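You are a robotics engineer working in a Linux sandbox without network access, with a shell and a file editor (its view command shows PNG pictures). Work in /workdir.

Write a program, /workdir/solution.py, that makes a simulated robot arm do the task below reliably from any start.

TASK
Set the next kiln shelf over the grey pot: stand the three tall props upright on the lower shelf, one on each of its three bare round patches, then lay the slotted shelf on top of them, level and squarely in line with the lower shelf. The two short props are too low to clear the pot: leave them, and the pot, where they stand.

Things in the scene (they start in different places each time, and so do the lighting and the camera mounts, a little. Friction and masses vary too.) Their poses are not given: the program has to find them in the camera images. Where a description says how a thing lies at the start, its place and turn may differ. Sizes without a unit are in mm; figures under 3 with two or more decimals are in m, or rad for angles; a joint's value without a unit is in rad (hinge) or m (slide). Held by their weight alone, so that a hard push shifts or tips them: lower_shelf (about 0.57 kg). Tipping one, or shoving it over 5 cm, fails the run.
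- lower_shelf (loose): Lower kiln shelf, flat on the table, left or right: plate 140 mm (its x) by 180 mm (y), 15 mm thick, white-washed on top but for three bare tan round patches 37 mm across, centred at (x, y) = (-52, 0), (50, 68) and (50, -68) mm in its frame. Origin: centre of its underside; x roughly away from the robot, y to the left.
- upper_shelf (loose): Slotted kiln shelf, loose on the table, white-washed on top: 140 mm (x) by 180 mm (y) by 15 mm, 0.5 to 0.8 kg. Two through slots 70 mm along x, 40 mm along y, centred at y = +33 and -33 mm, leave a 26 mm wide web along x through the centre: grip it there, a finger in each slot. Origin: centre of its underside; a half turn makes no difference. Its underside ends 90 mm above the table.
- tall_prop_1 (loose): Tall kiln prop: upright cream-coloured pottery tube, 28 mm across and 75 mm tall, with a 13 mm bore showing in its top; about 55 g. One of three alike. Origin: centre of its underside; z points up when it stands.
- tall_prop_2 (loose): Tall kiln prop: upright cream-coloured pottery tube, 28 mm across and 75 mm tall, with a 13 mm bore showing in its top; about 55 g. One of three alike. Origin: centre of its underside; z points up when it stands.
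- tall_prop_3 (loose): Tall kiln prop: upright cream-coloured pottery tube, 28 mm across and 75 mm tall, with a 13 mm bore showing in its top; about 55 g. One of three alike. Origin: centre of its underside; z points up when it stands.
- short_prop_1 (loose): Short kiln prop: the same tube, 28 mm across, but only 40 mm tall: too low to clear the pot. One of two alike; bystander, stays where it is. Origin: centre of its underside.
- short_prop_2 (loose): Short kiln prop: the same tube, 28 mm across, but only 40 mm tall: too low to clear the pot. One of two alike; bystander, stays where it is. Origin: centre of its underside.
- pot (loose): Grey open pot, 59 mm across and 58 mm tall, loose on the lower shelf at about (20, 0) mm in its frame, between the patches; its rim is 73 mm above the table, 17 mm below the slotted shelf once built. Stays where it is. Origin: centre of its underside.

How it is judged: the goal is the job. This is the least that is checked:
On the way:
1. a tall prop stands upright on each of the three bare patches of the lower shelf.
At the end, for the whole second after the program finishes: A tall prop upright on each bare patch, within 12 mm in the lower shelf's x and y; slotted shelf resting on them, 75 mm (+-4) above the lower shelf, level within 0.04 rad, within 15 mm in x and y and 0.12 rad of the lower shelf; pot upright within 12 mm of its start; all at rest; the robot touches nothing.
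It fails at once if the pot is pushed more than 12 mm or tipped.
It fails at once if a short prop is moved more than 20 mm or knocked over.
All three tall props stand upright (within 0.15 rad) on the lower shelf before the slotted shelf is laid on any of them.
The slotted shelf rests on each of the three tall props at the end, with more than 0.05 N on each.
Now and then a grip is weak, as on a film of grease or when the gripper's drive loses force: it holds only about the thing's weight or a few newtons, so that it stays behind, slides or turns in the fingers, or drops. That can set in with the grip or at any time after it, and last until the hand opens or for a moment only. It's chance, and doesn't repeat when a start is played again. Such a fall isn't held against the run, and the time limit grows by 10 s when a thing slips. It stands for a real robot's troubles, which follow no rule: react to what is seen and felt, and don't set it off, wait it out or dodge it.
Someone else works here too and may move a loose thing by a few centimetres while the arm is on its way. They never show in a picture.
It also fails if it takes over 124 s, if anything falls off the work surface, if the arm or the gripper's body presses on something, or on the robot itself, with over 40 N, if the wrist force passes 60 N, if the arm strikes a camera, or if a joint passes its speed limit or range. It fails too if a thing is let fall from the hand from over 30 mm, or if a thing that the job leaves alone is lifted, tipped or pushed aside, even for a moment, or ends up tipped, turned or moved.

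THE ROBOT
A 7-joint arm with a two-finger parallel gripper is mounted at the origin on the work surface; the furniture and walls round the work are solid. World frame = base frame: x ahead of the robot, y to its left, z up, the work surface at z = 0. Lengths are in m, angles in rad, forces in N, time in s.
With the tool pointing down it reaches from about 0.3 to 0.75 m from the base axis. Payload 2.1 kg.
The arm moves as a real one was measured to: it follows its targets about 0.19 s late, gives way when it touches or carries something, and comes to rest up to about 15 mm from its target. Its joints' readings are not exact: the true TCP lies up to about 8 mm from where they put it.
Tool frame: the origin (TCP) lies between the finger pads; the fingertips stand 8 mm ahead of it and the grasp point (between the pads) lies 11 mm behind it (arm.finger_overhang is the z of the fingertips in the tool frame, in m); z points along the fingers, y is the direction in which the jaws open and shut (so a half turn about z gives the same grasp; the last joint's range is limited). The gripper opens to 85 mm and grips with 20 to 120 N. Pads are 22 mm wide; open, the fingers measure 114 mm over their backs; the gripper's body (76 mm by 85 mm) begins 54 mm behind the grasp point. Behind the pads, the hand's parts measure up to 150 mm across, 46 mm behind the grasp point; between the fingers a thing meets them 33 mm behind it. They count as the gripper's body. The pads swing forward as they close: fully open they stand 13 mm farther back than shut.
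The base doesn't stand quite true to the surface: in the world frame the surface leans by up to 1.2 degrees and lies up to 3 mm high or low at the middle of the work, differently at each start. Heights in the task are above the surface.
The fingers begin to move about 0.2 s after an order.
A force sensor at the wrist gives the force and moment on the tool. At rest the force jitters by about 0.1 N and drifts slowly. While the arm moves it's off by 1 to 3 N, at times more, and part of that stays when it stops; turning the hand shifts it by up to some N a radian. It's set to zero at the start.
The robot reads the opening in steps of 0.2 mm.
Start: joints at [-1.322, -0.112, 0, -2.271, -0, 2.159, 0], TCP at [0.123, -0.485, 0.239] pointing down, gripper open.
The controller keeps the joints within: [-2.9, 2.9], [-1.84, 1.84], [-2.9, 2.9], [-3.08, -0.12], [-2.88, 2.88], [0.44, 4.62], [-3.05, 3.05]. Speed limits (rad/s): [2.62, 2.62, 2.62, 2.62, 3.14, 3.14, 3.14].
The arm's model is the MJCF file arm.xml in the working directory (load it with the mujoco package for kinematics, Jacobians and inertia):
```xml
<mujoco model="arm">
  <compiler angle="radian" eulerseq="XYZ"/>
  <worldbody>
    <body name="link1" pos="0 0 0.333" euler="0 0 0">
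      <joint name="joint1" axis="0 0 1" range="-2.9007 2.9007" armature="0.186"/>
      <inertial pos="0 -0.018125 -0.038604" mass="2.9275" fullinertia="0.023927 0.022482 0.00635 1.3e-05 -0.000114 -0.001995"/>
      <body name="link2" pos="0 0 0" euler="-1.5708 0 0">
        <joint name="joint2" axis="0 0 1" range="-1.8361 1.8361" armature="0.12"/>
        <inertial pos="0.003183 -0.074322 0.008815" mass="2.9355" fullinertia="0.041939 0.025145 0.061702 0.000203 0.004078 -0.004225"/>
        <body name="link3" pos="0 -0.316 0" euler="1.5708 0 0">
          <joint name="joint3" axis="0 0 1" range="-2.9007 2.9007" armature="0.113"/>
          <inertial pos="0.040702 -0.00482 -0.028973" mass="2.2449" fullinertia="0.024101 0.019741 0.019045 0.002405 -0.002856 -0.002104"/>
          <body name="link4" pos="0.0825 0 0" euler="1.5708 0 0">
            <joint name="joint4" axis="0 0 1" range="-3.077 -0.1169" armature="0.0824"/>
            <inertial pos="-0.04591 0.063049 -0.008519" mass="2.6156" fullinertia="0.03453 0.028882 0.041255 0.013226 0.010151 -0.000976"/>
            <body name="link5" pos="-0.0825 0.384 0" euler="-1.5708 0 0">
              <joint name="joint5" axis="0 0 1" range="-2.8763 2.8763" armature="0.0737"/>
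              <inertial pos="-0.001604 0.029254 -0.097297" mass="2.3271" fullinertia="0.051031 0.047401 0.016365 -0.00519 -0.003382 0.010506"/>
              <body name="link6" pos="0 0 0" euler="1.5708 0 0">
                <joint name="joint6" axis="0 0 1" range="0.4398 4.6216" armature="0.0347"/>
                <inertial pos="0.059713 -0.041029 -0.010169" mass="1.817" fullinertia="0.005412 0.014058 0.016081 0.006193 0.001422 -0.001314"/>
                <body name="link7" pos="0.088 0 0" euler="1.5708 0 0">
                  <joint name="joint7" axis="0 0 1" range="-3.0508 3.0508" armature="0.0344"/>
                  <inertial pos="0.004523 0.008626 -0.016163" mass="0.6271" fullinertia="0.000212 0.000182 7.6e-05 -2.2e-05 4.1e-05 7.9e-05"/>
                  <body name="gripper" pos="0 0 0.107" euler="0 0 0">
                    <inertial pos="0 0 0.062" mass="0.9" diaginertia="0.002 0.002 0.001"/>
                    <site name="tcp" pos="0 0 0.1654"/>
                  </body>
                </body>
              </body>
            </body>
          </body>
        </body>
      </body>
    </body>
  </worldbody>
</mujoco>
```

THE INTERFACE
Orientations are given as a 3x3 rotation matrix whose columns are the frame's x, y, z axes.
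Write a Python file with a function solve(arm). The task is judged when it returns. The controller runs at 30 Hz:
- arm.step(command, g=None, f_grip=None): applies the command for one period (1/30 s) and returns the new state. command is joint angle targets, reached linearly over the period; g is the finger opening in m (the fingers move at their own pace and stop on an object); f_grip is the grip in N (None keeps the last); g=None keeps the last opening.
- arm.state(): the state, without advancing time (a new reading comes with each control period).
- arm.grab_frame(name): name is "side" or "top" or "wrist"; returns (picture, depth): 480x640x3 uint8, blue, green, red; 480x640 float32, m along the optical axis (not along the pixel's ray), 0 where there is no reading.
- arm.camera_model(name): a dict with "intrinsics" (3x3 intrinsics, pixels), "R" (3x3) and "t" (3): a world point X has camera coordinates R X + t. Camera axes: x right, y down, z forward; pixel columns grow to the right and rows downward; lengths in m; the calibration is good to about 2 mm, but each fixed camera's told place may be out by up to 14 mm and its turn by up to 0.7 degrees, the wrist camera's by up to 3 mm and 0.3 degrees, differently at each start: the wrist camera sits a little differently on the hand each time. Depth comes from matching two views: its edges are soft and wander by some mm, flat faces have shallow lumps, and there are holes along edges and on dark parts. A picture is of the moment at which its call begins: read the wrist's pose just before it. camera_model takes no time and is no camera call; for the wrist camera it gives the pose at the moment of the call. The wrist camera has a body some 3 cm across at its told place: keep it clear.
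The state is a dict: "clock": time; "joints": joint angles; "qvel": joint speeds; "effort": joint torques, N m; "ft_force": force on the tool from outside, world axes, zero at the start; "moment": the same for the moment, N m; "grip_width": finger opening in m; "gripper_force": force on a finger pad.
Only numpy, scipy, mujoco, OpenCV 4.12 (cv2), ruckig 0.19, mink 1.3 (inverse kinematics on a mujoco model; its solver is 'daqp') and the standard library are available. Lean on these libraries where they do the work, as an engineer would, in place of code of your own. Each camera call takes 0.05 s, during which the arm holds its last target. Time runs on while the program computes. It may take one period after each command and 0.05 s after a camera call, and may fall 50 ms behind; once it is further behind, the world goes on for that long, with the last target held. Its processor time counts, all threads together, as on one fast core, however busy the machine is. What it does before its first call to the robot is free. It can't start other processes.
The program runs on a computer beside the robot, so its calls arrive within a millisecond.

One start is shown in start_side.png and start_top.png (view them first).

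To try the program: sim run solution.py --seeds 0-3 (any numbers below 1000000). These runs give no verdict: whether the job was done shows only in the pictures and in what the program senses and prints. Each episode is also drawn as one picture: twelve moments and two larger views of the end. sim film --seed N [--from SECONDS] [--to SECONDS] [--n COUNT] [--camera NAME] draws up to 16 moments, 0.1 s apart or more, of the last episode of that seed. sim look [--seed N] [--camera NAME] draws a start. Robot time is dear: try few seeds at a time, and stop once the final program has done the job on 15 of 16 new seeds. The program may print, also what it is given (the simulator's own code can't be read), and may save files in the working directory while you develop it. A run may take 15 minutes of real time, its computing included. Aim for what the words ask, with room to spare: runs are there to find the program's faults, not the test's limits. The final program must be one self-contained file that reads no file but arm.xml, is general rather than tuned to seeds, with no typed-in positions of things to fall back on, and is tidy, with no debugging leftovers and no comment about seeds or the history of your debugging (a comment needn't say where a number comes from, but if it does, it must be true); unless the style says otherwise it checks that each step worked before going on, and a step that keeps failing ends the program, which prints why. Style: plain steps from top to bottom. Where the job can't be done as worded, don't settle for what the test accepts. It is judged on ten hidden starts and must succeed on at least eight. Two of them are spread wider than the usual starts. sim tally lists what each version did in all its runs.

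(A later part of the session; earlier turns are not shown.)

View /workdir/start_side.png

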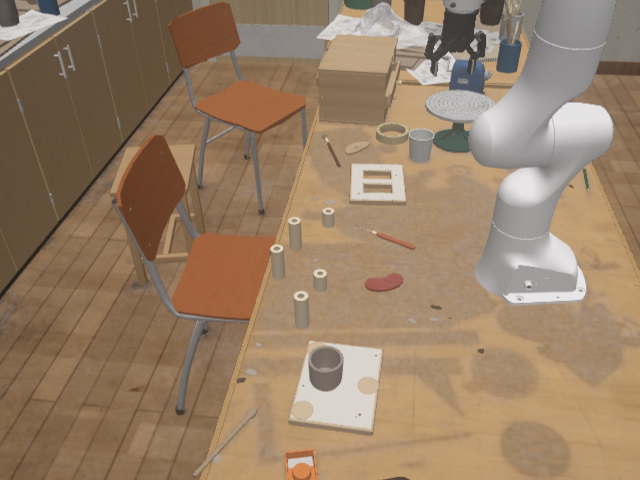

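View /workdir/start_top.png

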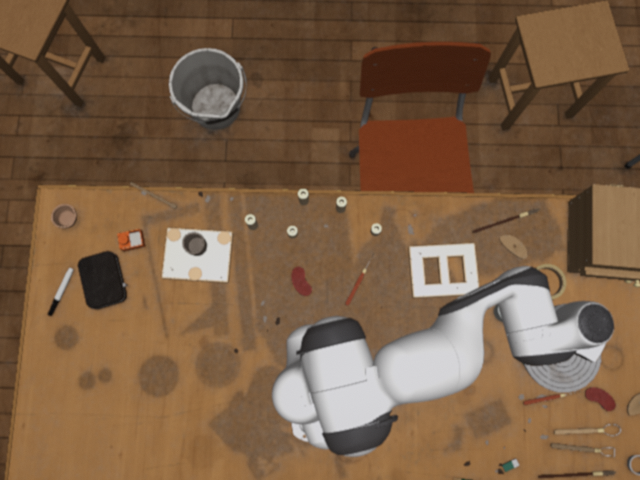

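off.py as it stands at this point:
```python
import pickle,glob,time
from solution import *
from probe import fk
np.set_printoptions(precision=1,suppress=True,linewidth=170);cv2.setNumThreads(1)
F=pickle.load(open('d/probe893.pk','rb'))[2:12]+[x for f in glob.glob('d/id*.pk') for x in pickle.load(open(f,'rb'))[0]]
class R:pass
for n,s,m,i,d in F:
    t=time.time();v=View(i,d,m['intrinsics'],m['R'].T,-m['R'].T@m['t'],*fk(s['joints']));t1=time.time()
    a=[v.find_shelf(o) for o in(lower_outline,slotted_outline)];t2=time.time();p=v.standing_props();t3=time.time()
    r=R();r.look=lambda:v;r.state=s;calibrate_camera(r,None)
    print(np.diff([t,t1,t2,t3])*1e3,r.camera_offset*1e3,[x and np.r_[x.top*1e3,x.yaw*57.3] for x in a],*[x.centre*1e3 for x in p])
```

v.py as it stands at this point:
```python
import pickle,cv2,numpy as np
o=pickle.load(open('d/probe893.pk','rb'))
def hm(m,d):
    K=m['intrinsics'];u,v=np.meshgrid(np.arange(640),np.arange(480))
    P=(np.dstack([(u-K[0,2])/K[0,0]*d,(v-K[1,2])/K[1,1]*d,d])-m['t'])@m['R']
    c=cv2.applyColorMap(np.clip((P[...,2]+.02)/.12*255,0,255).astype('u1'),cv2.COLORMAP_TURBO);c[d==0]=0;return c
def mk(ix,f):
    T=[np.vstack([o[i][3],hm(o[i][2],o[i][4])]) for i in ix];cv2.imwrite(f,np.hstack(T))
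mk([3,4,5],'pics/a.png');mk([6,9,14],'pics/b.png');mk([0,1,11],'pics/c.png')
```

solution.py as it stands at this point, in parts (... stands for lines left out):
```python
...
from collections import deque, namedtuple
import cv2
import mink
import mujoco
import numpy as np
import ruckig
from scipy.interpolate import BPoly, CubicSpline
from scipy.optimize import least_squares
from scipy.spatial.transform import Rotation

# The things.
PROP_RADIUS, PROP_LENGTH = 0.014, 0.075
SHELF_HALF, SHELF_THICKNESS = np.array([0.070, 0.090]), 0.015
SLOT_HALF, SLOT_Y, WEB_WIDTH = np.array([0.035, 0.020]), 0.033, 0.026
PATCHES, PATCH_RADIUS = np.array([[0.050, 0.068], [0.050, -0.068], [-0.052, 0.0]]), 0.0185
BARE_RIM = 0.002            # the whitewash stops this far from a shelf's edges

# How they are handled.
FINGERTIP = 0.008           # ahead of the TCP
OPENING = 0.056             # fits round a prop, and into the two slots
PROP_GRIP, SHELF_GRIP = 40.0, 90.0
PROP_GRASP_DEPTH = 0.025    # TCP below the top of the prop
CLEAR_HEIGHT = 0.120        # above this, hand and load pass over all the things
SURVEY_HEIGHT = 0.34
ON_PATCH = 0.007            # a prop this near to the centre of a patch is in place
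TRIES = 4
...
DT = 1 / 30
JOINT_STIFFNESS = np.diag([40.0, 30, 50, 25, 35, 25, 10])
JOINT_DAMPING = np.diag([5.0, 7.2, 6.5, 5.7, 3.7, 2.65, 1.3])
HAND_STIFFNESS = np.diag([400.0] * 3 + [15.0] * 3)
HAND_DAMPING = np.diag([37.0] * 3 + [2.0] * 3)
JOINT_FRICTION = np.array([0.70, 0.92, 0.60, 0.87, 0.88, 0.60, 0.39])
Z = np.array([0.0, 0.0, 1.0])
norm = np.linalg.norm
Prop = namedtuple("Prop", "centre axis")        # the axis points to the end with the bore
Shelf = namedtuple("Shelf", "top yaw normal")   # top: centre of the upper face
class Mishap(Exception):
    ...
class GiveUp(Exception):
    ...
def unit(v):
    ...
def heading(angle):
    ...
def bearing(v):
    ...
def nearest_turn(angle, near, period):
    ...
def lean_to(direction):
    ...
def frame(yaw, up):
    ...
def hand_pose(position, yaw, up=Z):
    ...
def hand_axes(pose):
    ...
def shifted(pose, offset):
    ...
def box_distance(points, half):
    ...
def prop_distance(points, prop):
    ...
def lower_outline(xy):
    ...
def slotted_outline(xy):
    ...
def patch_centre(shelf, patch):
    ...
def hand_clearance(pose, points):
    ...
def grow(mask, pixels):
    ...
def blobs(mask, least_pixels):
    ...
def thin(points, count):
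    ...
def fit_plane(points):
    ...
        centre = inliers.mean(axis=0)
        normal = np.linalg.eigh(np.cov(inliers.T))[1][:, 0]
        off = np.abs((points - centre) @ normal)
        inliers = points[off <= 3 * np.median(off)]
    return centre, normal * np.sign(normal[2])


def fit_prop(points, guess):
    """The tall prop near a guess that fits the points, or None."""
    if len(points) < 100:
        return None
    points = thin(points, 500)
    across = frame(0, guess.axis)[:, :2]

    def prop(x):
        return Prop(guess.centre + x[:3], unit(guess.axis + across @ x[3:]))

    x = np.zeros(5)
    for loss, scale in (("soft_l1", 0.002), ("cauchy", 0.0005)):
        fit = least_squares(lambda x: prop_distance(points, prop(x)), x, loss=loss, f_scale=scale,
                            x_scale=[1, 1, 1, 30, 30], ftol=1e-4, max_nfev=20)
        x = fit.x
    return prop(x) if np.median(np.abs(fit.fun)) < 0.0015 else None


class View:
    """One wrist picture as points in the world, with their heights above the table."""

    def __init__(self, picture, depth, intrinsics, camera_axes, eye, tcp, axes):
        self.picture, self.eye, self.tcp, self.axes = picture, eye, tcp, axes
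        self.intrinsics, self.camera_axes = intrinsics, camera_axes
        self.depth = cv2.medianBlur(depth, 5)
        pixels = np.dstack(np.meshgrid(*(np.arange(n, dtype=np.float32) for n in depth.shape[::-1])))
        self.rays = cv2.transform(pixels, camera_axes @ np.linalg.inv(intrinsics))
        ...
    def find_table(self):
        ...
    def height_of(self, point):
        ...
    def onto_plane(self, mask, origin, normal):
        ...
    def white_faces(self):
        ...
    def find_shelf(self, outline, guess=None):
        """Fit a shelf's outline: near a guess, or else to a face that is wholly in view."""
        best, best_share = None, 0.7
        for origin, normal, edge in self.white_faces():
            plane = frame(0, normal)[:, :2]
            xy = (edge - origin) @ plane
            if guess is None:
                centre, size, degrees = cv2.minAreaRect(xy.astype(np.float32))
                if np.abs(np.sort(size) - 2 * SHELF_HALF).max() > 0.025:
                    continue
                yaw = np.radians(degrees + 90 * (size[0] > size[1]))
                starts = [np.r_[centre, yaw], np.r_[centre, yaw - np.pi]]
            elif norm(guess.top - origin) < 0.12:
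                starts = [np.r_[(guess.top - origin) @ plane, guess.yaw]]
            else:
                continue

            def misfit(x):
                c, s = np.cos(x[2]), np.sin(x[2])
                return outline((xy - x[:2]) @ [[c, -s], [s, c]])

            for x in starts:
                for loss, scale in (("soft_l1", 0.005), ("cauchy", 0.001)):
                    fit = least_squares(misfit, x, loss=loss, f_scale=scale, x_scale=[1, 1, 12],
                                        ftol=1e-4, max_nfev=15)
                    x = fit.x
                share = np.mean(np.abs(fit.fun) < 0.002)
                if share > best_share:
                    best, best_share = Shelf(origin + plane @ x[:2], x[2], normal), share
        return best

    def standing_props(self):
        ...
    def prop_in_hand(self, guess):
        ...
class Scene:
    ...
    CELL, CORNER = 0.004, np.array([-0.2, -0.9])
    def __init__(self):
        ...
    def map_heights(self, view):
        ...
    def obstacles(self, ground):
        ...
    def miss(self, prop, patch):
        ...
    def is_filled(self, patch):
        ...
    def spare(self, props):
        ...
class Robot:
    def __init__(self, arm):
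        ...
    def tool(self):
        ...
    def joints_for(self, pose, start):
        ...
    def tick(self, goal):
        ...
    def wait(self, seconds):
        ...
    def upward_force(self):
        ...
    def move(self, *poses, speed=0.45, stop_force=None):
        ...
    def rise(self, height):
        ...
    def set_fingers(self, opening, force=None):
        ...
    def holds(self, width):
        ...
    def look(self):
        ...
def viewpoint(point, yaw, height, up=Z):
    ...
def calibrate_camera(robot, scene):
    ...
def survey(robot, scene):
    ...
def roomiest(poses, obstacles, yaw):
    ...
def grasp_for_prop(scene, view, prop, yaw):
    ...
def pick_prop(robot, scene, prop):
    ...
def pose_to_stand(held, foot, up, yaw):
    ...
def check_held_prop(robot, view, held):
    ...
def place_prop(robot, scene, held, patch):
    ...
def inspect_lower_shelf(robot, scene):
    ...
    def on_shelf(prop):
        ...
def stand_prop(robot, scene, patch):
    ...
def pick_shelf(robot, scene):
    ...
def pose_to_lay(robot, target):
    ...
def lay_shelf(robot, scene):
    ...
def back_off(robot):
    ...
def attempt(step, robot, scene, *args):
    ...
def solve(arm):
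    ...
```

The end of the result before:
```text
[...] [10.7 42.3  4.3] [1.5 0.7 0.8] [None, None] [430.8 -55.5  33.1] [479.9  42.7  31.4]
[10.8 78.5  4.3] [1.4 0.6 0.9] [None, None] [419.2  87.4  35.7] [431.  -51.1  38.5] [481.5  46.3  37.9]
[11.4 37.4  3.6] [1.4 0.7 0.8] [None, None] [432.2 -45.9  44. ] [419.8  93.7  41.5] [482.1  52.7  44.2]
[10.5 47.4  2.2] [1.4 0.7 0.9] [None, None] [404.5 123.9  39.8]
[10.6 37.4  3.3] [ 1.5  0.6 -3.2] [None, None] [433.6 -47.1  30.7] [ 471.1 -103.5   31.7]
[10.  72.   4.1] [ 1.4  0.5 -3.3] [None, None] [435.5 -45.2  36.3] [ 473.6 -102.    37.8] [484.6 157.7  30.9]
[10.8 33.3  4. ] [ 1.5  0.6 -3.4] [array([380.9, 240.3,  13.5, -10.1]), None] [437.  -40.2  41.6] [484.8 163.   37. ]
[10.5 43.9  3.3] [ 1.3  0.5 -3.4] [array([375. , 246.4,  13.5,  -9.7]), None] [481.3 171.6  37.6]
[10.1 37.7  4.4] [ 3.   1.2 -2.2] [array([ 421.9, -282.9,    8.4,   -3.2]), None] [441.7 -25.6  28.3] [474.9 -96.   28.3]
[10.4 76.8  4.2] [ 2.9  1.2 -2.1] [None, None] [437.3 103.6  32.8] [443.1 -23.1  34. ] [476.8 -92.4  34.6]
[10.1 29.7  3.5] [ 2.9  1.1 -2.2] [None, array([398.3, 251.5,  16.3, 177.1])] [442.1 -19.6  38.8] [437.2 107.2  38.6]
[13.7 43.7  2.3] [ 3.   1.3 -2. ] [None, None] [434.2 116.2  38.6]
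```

```bash
cd /workdir; cat > off2.py <<'E'
exec(open('off.py').read().split('class R')[0])
T=[]
for k in (3,4,10,12,14,18):
    n,s,m,i,d=F[k];v=View(i,d,m['intrinsics'],m['R'].T,-m['R'].T@m['t'],*fk(s['joints']));im=i.copy()
    for o,nn,e in v.white_faces():
        u=(e@m['R'].T+m['t'])@m['intrinsics'].T;u=(u[:,:2]/u[:,2:]).round().astype(int)
        for p in u:cv2.circle(im,tuple(map(int,p)),1,(0,0,255),-1)
        print(k,cv2.minAreaRect((e[:,:2]*1e3).astype('f4')))
    T.append(im)
cv2.imwrite('pics/a.png',np.vstack([np.hstack(T[:3]),np.hstack(T[3:])]))
E
python3 off2.py
```

View /workdir/pics/a.png

```text
3 ((336.3565673828125, 296.1064453125), (174.75270080566406, 135.6111602783203), 9.408234596252441)
4 ((333.3759460449219, 298.7109375), (174.10546875, 134.8917236328125), 9.7937593460083)
10 ((366.6170959472656, -275.23748779296875), (134.51219177246094, 174.20094299316406), 7.202066421508789)
12 ((345.4627380371094, 314.41290283203125), (174.57630920410156, 135.5601348876953), 41.85921859741211)
14 ((378.7887878417969, -299.7969970703125), (175.7926788330078, 136.80189514160156), 10.424327850341797)
18 ((420.82659912109375, -282.9395751953125), (175.64755249023438, 135.484619140625), 86.75980377197266)
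```

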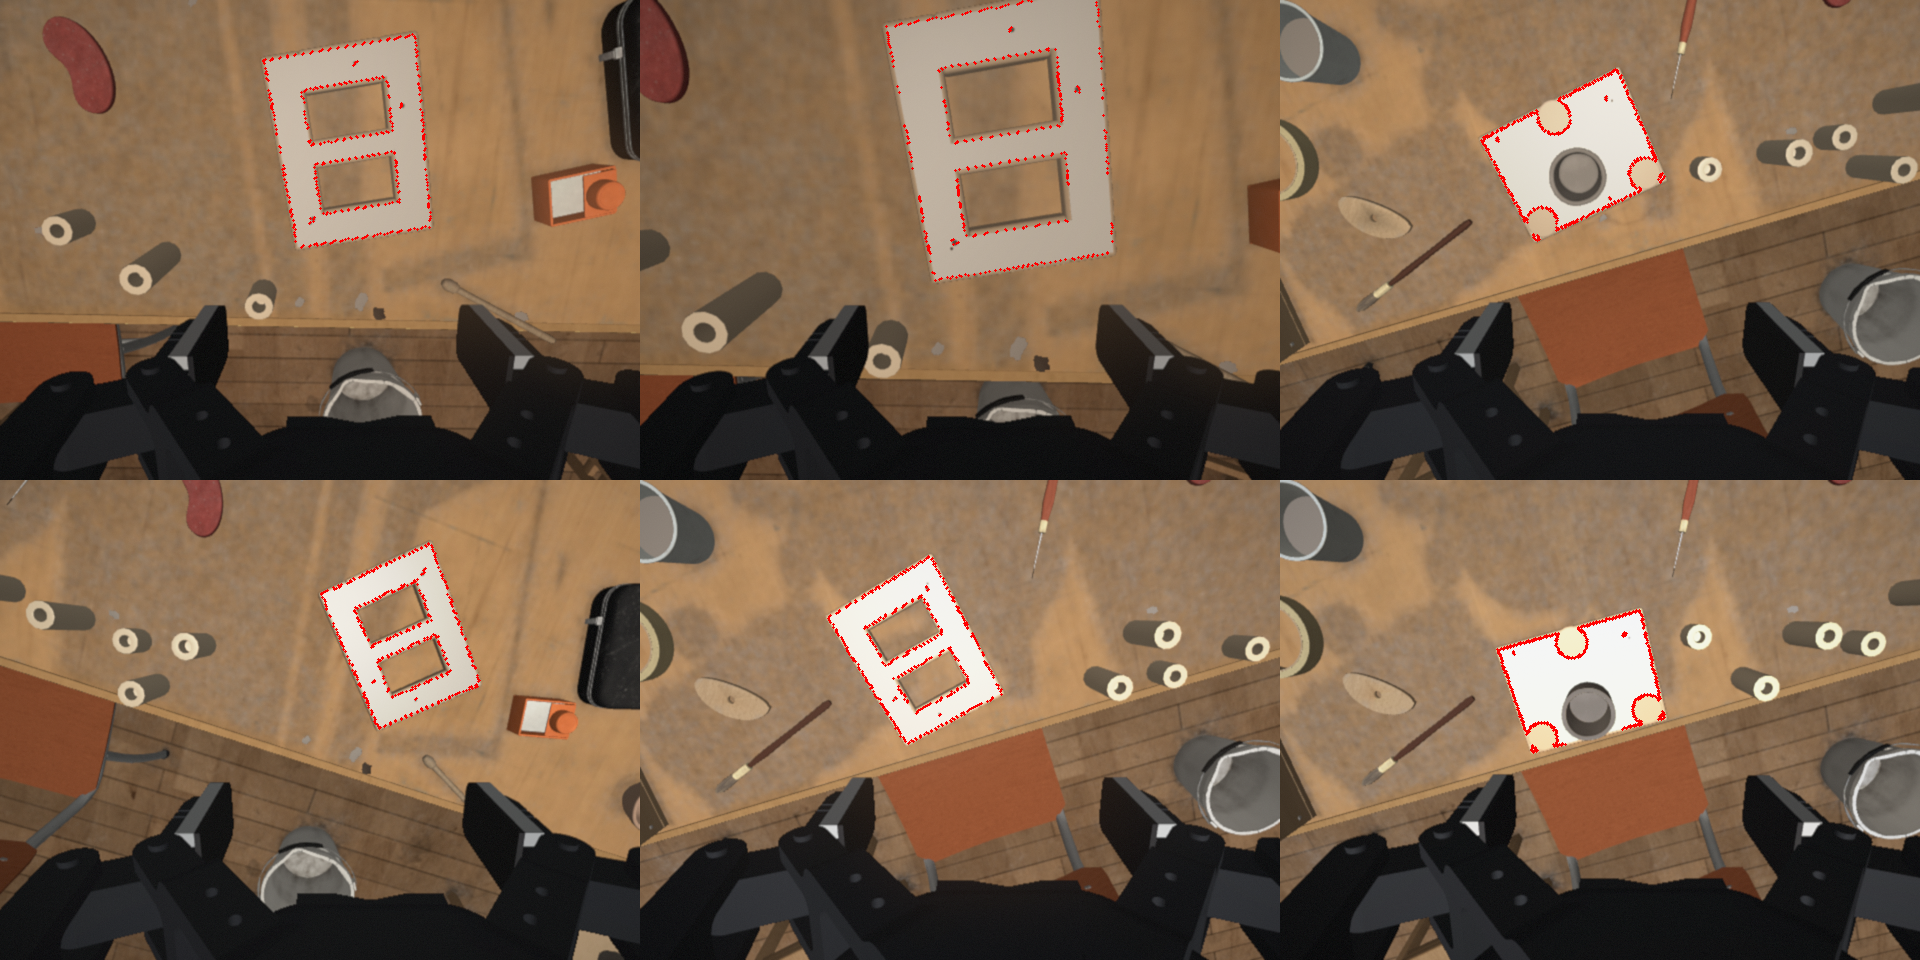

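```bash
cd /workdir; cat > ed.py <<'E'
def sub(*pairs):
    s=open('solution.py').read()
    for a,b in zip(pairs[::2],pairs[1::2]):
        assert s.count(a)==1,(s.count(a),a);s=s.replace(a,b)
    open('solution.py','w').write(s);open('dev.py','w').write(s+open('hooks.py').read())
def between(a,b,new):
    s=open('solution.py').read();i=s.index(a);j=s.index(b,i);sub(s[i:j],new)
E
python3 - <<'E'
from ed import *
sub("BARE_RIM = 0.002","BARE_RIM = 0.003",
"def fit_prop(points, guess):",'''def robust_fit(misfit, steps):
    """Minimise a misfit from zero, ignoring stray points; steps are the unknowns' typical sizes."""
    x = np.zeros(len(steps))
    for loss, scale in (("soft_l1", 0.004), ("cauchy", 0.001)):
        fit = least_squares(lambda dx: misfit(x + dx), np.zeros_like(x), loss=loss, f_scale=scale,
                            x_scale=steps, ftol=1e-3, gtol=None, max_nfev=20)
        x = x + fit.x
    return x, np.abs(fit.fun)


def fit_prop(points, guess):''')
between("    x = np.zeros(5)\n","\n\nclass View",'''    x, misfit = robust_fit(lambda x: prop_distance(points, prop(x)), [0.002] * 3 + [0.05] * 2)
    return prop(x) if np.median(misfit) < 0.0015 else None
''')
between("            for x in starts:","                if share >",'''            for start in starts:
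                change, misfits = robust_fit(lambda dx: misfit(start + dx), [0.003, 0.003, 0.03])
                x, share = start + change, np.mean(misfits < 0.002)
''')
E
python3 off.py | cut -c1-150
```

```text
[62.6 88.5  3.4] [-0.2 -1.4 -0.5] [None, None]
[23.  30.4  4. ] [-0.3 -1.5 -0.5] [array([ 304.7, -297.8,   17.2,   20.1]), None] [ 387.5 -194.9   34.9] [ 472.4 -129.9   31.2]
[14.  19.7  3.6] [-0.4 -1.4 -0.5] [None, None] [ 390.1 -189.4   40.4] [442.6 105.7  33. ] [ 475.5 -123.9   37.9]
[10.9 31.1  2.7] [-0.3 -1.5 -0.5] [None, array([336.2, 296.1,  13.7,  99.5])] [442.5 111.8  38.6]
[11.7 36.5  2.5] [-0.3 -1.5 -0.5] [None, array([333.2, 298.9,  13.9,  99.8])] [440.3 116.3  38.6]
[11.6 33.1  1.7] [-0.4 -1.4 -0.6] [None, array([334.5, 300.9,  13.9,  99.8])]
[11.3 33.5  1.7] [-0.3 -1.4 -0.6] [None, array([331. , 299.9,  14.1,  99.7])]
[12.7  5.5  3.7] [-0.3 -1.3 -0.5] [None, None] [442.1 109.2  33.5] [ 475.5 -119.4   37.8]
[13.3  6.1  3.6] [-0.4 -1.4 -0.5] [None, None] [ 478.5 -118.4   37.6]
[13.1 42.3  4.2] [-0.4 -1.5 -0.4] [array([ 306.1, -294.6,   17.1,   20.5]), None] [ 388.5 -191.8   35.4]
[12.8 31.4  4.4] [1.5 0.7 0.8] [array([ 366.9, -275.3,   15.3,    7.1]), None] [430.8 -55.5  33.1] [479.9  42.7  31.4]
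[12.2 58.2  4.3] [1.4 0.6 0.9] [array([ 369. , -273.9,   20.8,    7.1]), array([344.7, 311.2,   7.9, 131.9])] [419.2  87.4  35.7] [431.  -51.1  38.5] 
[13.8 30.3  4.6] [1.4 0.7 0.8] [None, array([345.5, 314.6,  14.1, 131.9])] [432.2 -45.9  44. ] [419.8  93.7  41.5] [482.1  52.7  44.2]
[13.  33.5  2.7] [1.4 0.7 0.9] [None, array([339.8, 320.7,  13.2, 132. ])] [404.5 123.9  39.8]
[12.4 32.3  4. ] [ 1.5  0.6 -3.2] [None, array([ 378.8, -299.7,   17.1,  100.5])] [433.6 -47.1  30.7] [ 471.1 -103.5   31.7]
[12.8 62.4  4.6] [ 1.4  0.5 -3.3] [array([378.8, 238.3,   7.6, -10.2]), array([ 381. , -300. ,   22.4,  100.5])] [435.5 -45.2  36.3] [ 473.6 -102.    
[12.5 32.   4.7] [ 1.5  0.6 -3.4] [array([380.3, 240.6,  13.5,  -9.9]), None] [437.  -40.2  41.6] [484.8 163.   37. ]
[13.1 41.7  3.6] [ 1.3  0.5 -3.4] [array([375.1, 246.6,  13.5,  -9.6]), None] [481.3 171.6  37.6]
[12.4 34.8  4.9] [ 3.   1.2 -2.2] [array([ 421.3, -282.9,    8.4,   -3.2]), None] [441.7 -25.6  28.3] [474.9 -96.   28.3]
[13.4 60.7  4.8] [ 2.9  1.2 -2.1] [array([ 422. , -283.3,   13.9,   -3.2]), array([398.2, 250.2,  10.5, 177.3])] [437.3 103.6  32.8] [443.1 -23.1  34.
[13.2 31.8  3.9] [ 2.9  1.1 -2.2] [None, array([398.2, 251.5,  16.3, 177.4])] [442.1 -19.6  38.8] [437.2 107.2  38.6]
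[16.3 35.4  2.8] [ 3.   1.3 -2. ] [None, array([393.6, 258.7,  16.3, 178. ])] [434.2 116.2  38.6]
```

```bash
cd /workdir; time sim run dev.py --seeds 0-1
```

```text
seed 0: stopped at 117.70 s: the program stopped with an error, or used up its computing time (117.7 s)
  peaks (forces smoothed over 0.04 s; joint_speed as a share of its limit): {'wrist_N': 16.47, 'joint_speed': 0.51}
  printed:
    Traceback (most recent call last):
      File "/workdir/dev.py", line 794, in solve
        print('tag',tag,'cam',_R[0].camera_offset*1e3,'end',_t());_pk.dump((_F,_L),open('d/r%d.pk'%tag,'wb'))
                                                                  ~~~~~~~~^^^^^^^^^^^^^^^^^^^^^^^^^^^^^^^^^^^
    OSError: [Errno 27] File too large
     11.3 #6 inhand (array([ 2. , -0. , 13.1]), array([    2. ,    -0.7, -1000. ])) w 25.7
     13.8 #7 inhand (array([ 2.1,  0.1, 13. ]), array([    0.3,     1.3, -1000. ])) w 25.7
     13.8 #7 lower_outline (array([-6.2,  7. ,  3.2]), 7, array([-1.7, -9.8]))
     14.6 #8 inhand (array([ 2.1,  0.1, 13.1]), array([   -2. ,    -0.2, -1000. ])) w 25.7
     14.6 #8 lower_outline (array([ 0. , -0.1,  0.2]), 2, array([-1.2, -0.4]))
     15.8 #9 inhand (array([ 2.1,  0.2, 13.1]), array([    2.1,    -7.9, -1000. ])) w 25.7
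     17.0 contact, left [-0.1  0.8  9.6] {'speed': 0.015, 'stop_force': 2.5}
     20.0 #10 lower_outline (array([ 1.1, -1.3, -0.3]), -5, array([4.2, 3.9]))
     20.0 miss [  2.7 133.8 122.6]
     25.4 #13 inhand (array([ 1.7,  0.1, 13.1]), array([    3.5,     3.8, -1000. ])) w 25.7
     28.1 #14 inhand (array([ 1.8,  0. , 13.1]), array([    0.1,    -0.3, -1000. ])) w 25.7
     28.1 #14 lower_outline (array([-0.5,  1.5,  2.1]), 3, array([-2.9, -5.3]))
     29.4 #15 inhand (array([ 1.7,  0.3, 13.1]), array([    1.4,    -9.3, -1000. ])) w 25.7
     30.5 contact, left [0.  0.8 9.6] {'speed': 0.015, 'stop_force': 2.5}
     33.2 #16 lower_outline (array([ 0.4, -1.9, -2.2]), 0, array([2.2, 6.3]))
     33.2 miss [  2.6 118.6   4.7]
     39.4 #19 inhand (array([ 1.5,  0.2, 13.2]), array([    5.4,    -4.3, -1000. ])) w 25.7
     42.6 #20 inhand (array([ 1.6,  0.2, 13.1]), array([    1.7,    -1.8, -1000. ])) w 25.7
     42.6 #20 lower_outline (array([ 0.4,  1.8, -0.4]), 0, array([-4. , -3.8]))
     43.9 #21 inhand (array([ 1.6,  0.2, 13.2]), array([   -0.6,    -4.7, -1000. ])) w 25.7
     45.0 contact, left [0.2 0.3 9.4] {'speed': 0.015, 'stop_force': 2.5}
     48.3 #22 lower_outline (array([-0.3, -1.8,  0.4]), 0, array([3.5, 4.1]))
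     48.3 miss [3.  2.8 4.5]
     51.0 #23 slotted_outline (array([ 3.8,  6. , -1.8]), 8, array([-3.5, -8.2]))
     52.6 #24 slotted_outline (array([ 2.7,  4.7, -0.5]), 5, array([-3.7, -5.3]))
     53.3 #25 slotted_outline (array([-0.2,  0.2,  0.1]), 1, array([ 0., -0.]))
     56.3 #26 slotted_outline (array([ 0.6,  0.8, 13.2]), 1, array([-1.6, -0.9]))
    57.5 s, lay_shelf: a move is out of the arm's reach
     60.8 contact, left [ 1.3 -0.8 10.8] {'speed': 0.04, 'stop_force': 4.0}
     71.1 #30 slotted_outline (array([ 4. ,  6.2, -1.7]), 10, array([-2.9, -7.3]))
     72.7 #31 slotted_outline (array([ 2.2,  5.2, -0.5]), 8, array([-4.8, -5.7]))
     73.4 #32 slotted_outline (array([ 0.6, -0.6,  0.1]), 0, array([0. , 0.1]))
     76.3 #33 slotted_outline (array([ 1.1,  0.8, 12.9]), 1, array([-1.3, -0.7]))
    77.5 s, lay_shelf: a move is out of the arm's reach
     80.9 contact, left [ 1.4 -0.7 11. ] {'speed': 0.04, 'stop_force': 4.0}
     91.2 #37 slotted_outline (array([ 3.7,  6.2, -1.8]), 8, array([-4., -7.]))
     92.7 #38 slotted_outline (array([ 2.4,  5. , -0.5]), 7, array([-3.3, -5. ]))
     93.5 #39 slotted_outline (array([-0. , -0.1,  0.1]), 0, array([-0.2, -0.3]))
     96.4 #40 slotted_outline (array([ 0.9,  0.7, 13. ]), 0, array([-0.9, -1. ]))
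    97.6 s, lay_shelf: a move is out of the arm's reach
    101.0 contact, left [ 1.3 -0.8 10.9] {'speed': 0.04, 'stop_force': 4.0}
    111.2 #44 slotted_outline (array([ 3.6,  6. , -1.8]), 9, array([-3.5, -7.4]))
    112.8 #45 slotted_outline (array([ 2.6,  4.7, -0.5]), 6, array([-4. , -5.5]))
    113.5 #46 slotted_outline (array([ 0.1, -0.2,  0.1]), 0, array([-0.1, -0.1]))
    116.5 #47 slotted_outline (array([ 1. ,  0.5, 13.1]), 3, array([-1.2, -0.4]))
    117.7 s, lay_shelf: a move is out of the arm's reach
    Stopped after 4 tries at lay_shelf: a move is out of the arm's reach
    tag 7595 cam [-0.5  1.5 -0.2] end 117.7
seed 1: stopped at 99.37 s: the program stopped with an error, or used up its computing time (99.37 s)
  peaks (forces smoothed over 0.04 s; joint_speed as a share of its limit): {'wrist_N': 23.73, 'joint_speed': 0.51}
  printed:
    Traceback (most recent call last):
      File "/workdir/dev.py", line 794, in solve
        print('tag',tag,'cam',_R[0].camera_offset*1e3,'end',_t());_pk.dump((_F,_L),open('d/r%d.pk'%tag,'wb'))
                                                                  ~~~~~~~~^^^^^^^^^^^^^^^^^^^^^^^^^^^^^^^^^^^
    OSError: [Errno 27] File too large
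     12.0 #6 inhand (array([ 1. ,  0.1, 13. ]), array([    4.9,     1.8, -1000. ])) w 25.7
     14.4 #7 inhand (array([ 1., -0., 13.]), array([    5.1,     3.7, -1000. ])) w 25.7
     14.4 #7 lower_outline (array([ 3.1,  6. , -1.9]), 10, array([ 1.8, -3.8]))
     15.7 #8 inhand (array([ 0.9,  0. , 13.1]), array([    6.4,     2.2, -1000. ])) w 25.7
     16.9 contact, left [ 1.3 -0.2  9.8] {'speed': 0.015, 'stop_force': 2.5}
     20.0 #9 lower_outline (array([-0.2, -1.6,  0.9]), -2, array([-2.6, -0.1]))
     20.0 miss [138.3   4.9 120.3]
     25.4 #12 inhand (array([ 1.2,  0.1, 13.1]), array([   -1.,     4., -1000.])) w 25.7
     28.1 #13 inhand (array([ 1.2,  0.2, 13. ]), array([    4.8,     3.2, -1000. ])) w 25.7
     28.1 #13 lower_outline (array([ 0.5,  0.9, -1.2]), 3, array([ 2. , -2.6]))
     29.4 #14 inhand (array([ 1.3,  0. , 13.1]), array([    1.5,     0.8, -1000. ])) w 25.7
     30.6 contact, left [ 1.  -0.4  9.8] {'speed': 0.015, 'stop_force': 2.5}
     33.3 #15 lower_outline (array([-0.6, -0.8,  1.2]), 1, array([-3.2,  2.2]))
     33.3 miss [126.6   5.2   4.3]
     39.0 #18 inhand (array([ 1.2,  0.2, 13. ]), array([    6.2,    -1.1, -1000. ])) w 25.7
     41.9 #19 inhand (array([ 1.2,  0.2, 12.9]), array([    4.6,    -2.5, -1000. ])) w 26.4
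     41.9 #19 lower_outline (array([1.1, 0.8, 1.4]), -1, array([-3.9,  0.2]))
     43.2 #20 inhand (array([ 1.2,  0.2, 13. ]), array([    4.5,    -2.2, -1000. ])) w 26.4
     44.6 contact, left [ 1.8 -1.1  5.8] {'speed': 0.015, 'stop_force': 2.5}
     48.1 #21 lower_outline (array([-0.9, -0.8, -1.4]), -2, array([ 2.3, -0.6]))
     48.1 miss [7.6 4.9 4.2]
    48.1 s, stand_prop: the prop does not stand on its patch
     56.4 #25 slotted_outline (array([ 3.3,  5.4, -1.3]), 7, array([-0.2, -5. ]))
     57.9 #26 slotted_outline (array([ 2.9,  5.2, -0.2]), 10, array([-3.2, -5. ]))
     58.6 #27 slotted_outline (array([ 0.2, -0.3, -0. ]), 0, array([0.2, 0. ]))
     60.0 contact, left [ 1.4 -1.1  8.8] {'speed': 0.08, 'stop_force': 7.0}
    60.0 s, lay_shelf: the fingers met something on the way into the slots
     69.5 #31 slotted_outline (array([ 3.1,  5.3, -1.2]), 7, array([-0.5, -4.8]))
     71.0 #32 slotted_outline (array([ 2.9,  4.7, -0.2]), 6, array([-3.5, -4.8]))
     71.7 #33 slotted_outline (array([-0. ,  0.1,  0.1]), -1, array([-0.4, -0.4]))
     73.1 contact, left [ 2.2 -1.3  8.8] {'speed': 0.08, 'stop_force': 7.0}
    73.1 s, lay_shelf: the fingers met something on the way into the slots
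     82.6 #37 slotted_outline (array([ 3.3,  5.5, -1.3]), 7, array([-0.6, -5.2]))
     84.1 #38 slotted_outline (array([ 2.7,  4.7, -0.2]), 5, array([-3.4, -5.4]))
     84.8 #39 slotted_outline (array([-0. , -0.2,  0.1]), 2, array([-1.2, -0.4]))
     86.2 contact, left [ 2.  -1.5  8.8] {'speed': 0.08, 'stop_force': 7.0}
    86.2 s, lay_shelf: the fingers met something on the way into the slots
     95.7 #43 slotted_outline (array([ 3.1,  5.4, -1.4]), 8, array([-0.2, -5.6]))
     97.3 #44 slotted_outline (array([ 2.9,  4.6, -0.2]), 5, array([-4.5, -5. ]))
     98.0 #45 slotted_outline (array([ 0.1, -0.3,  0.1]), -1, array([-0.5, -0.3]))
     99.4 contact, left [ 2.1 -1.4  8.8] {'speed': 0.08, 'stop_force': 7.0}
    99.4 s, lay_shelf: the fingers met something on the way into the slots
    Stopped after 4 tries at lay_shelf: the fingers met something on the way into the slots
    tag 8938 cam [-0.3 -1.4 -0.4] end  99.4
seed 0 drawn, picture: /workdir/pics/film_6_0.png
seed 1 drawn, picture: /workdir/pics/film_6_1.png
2 run

real	1m59.383s
user	0m0.027s
sys	0m0.012s
```

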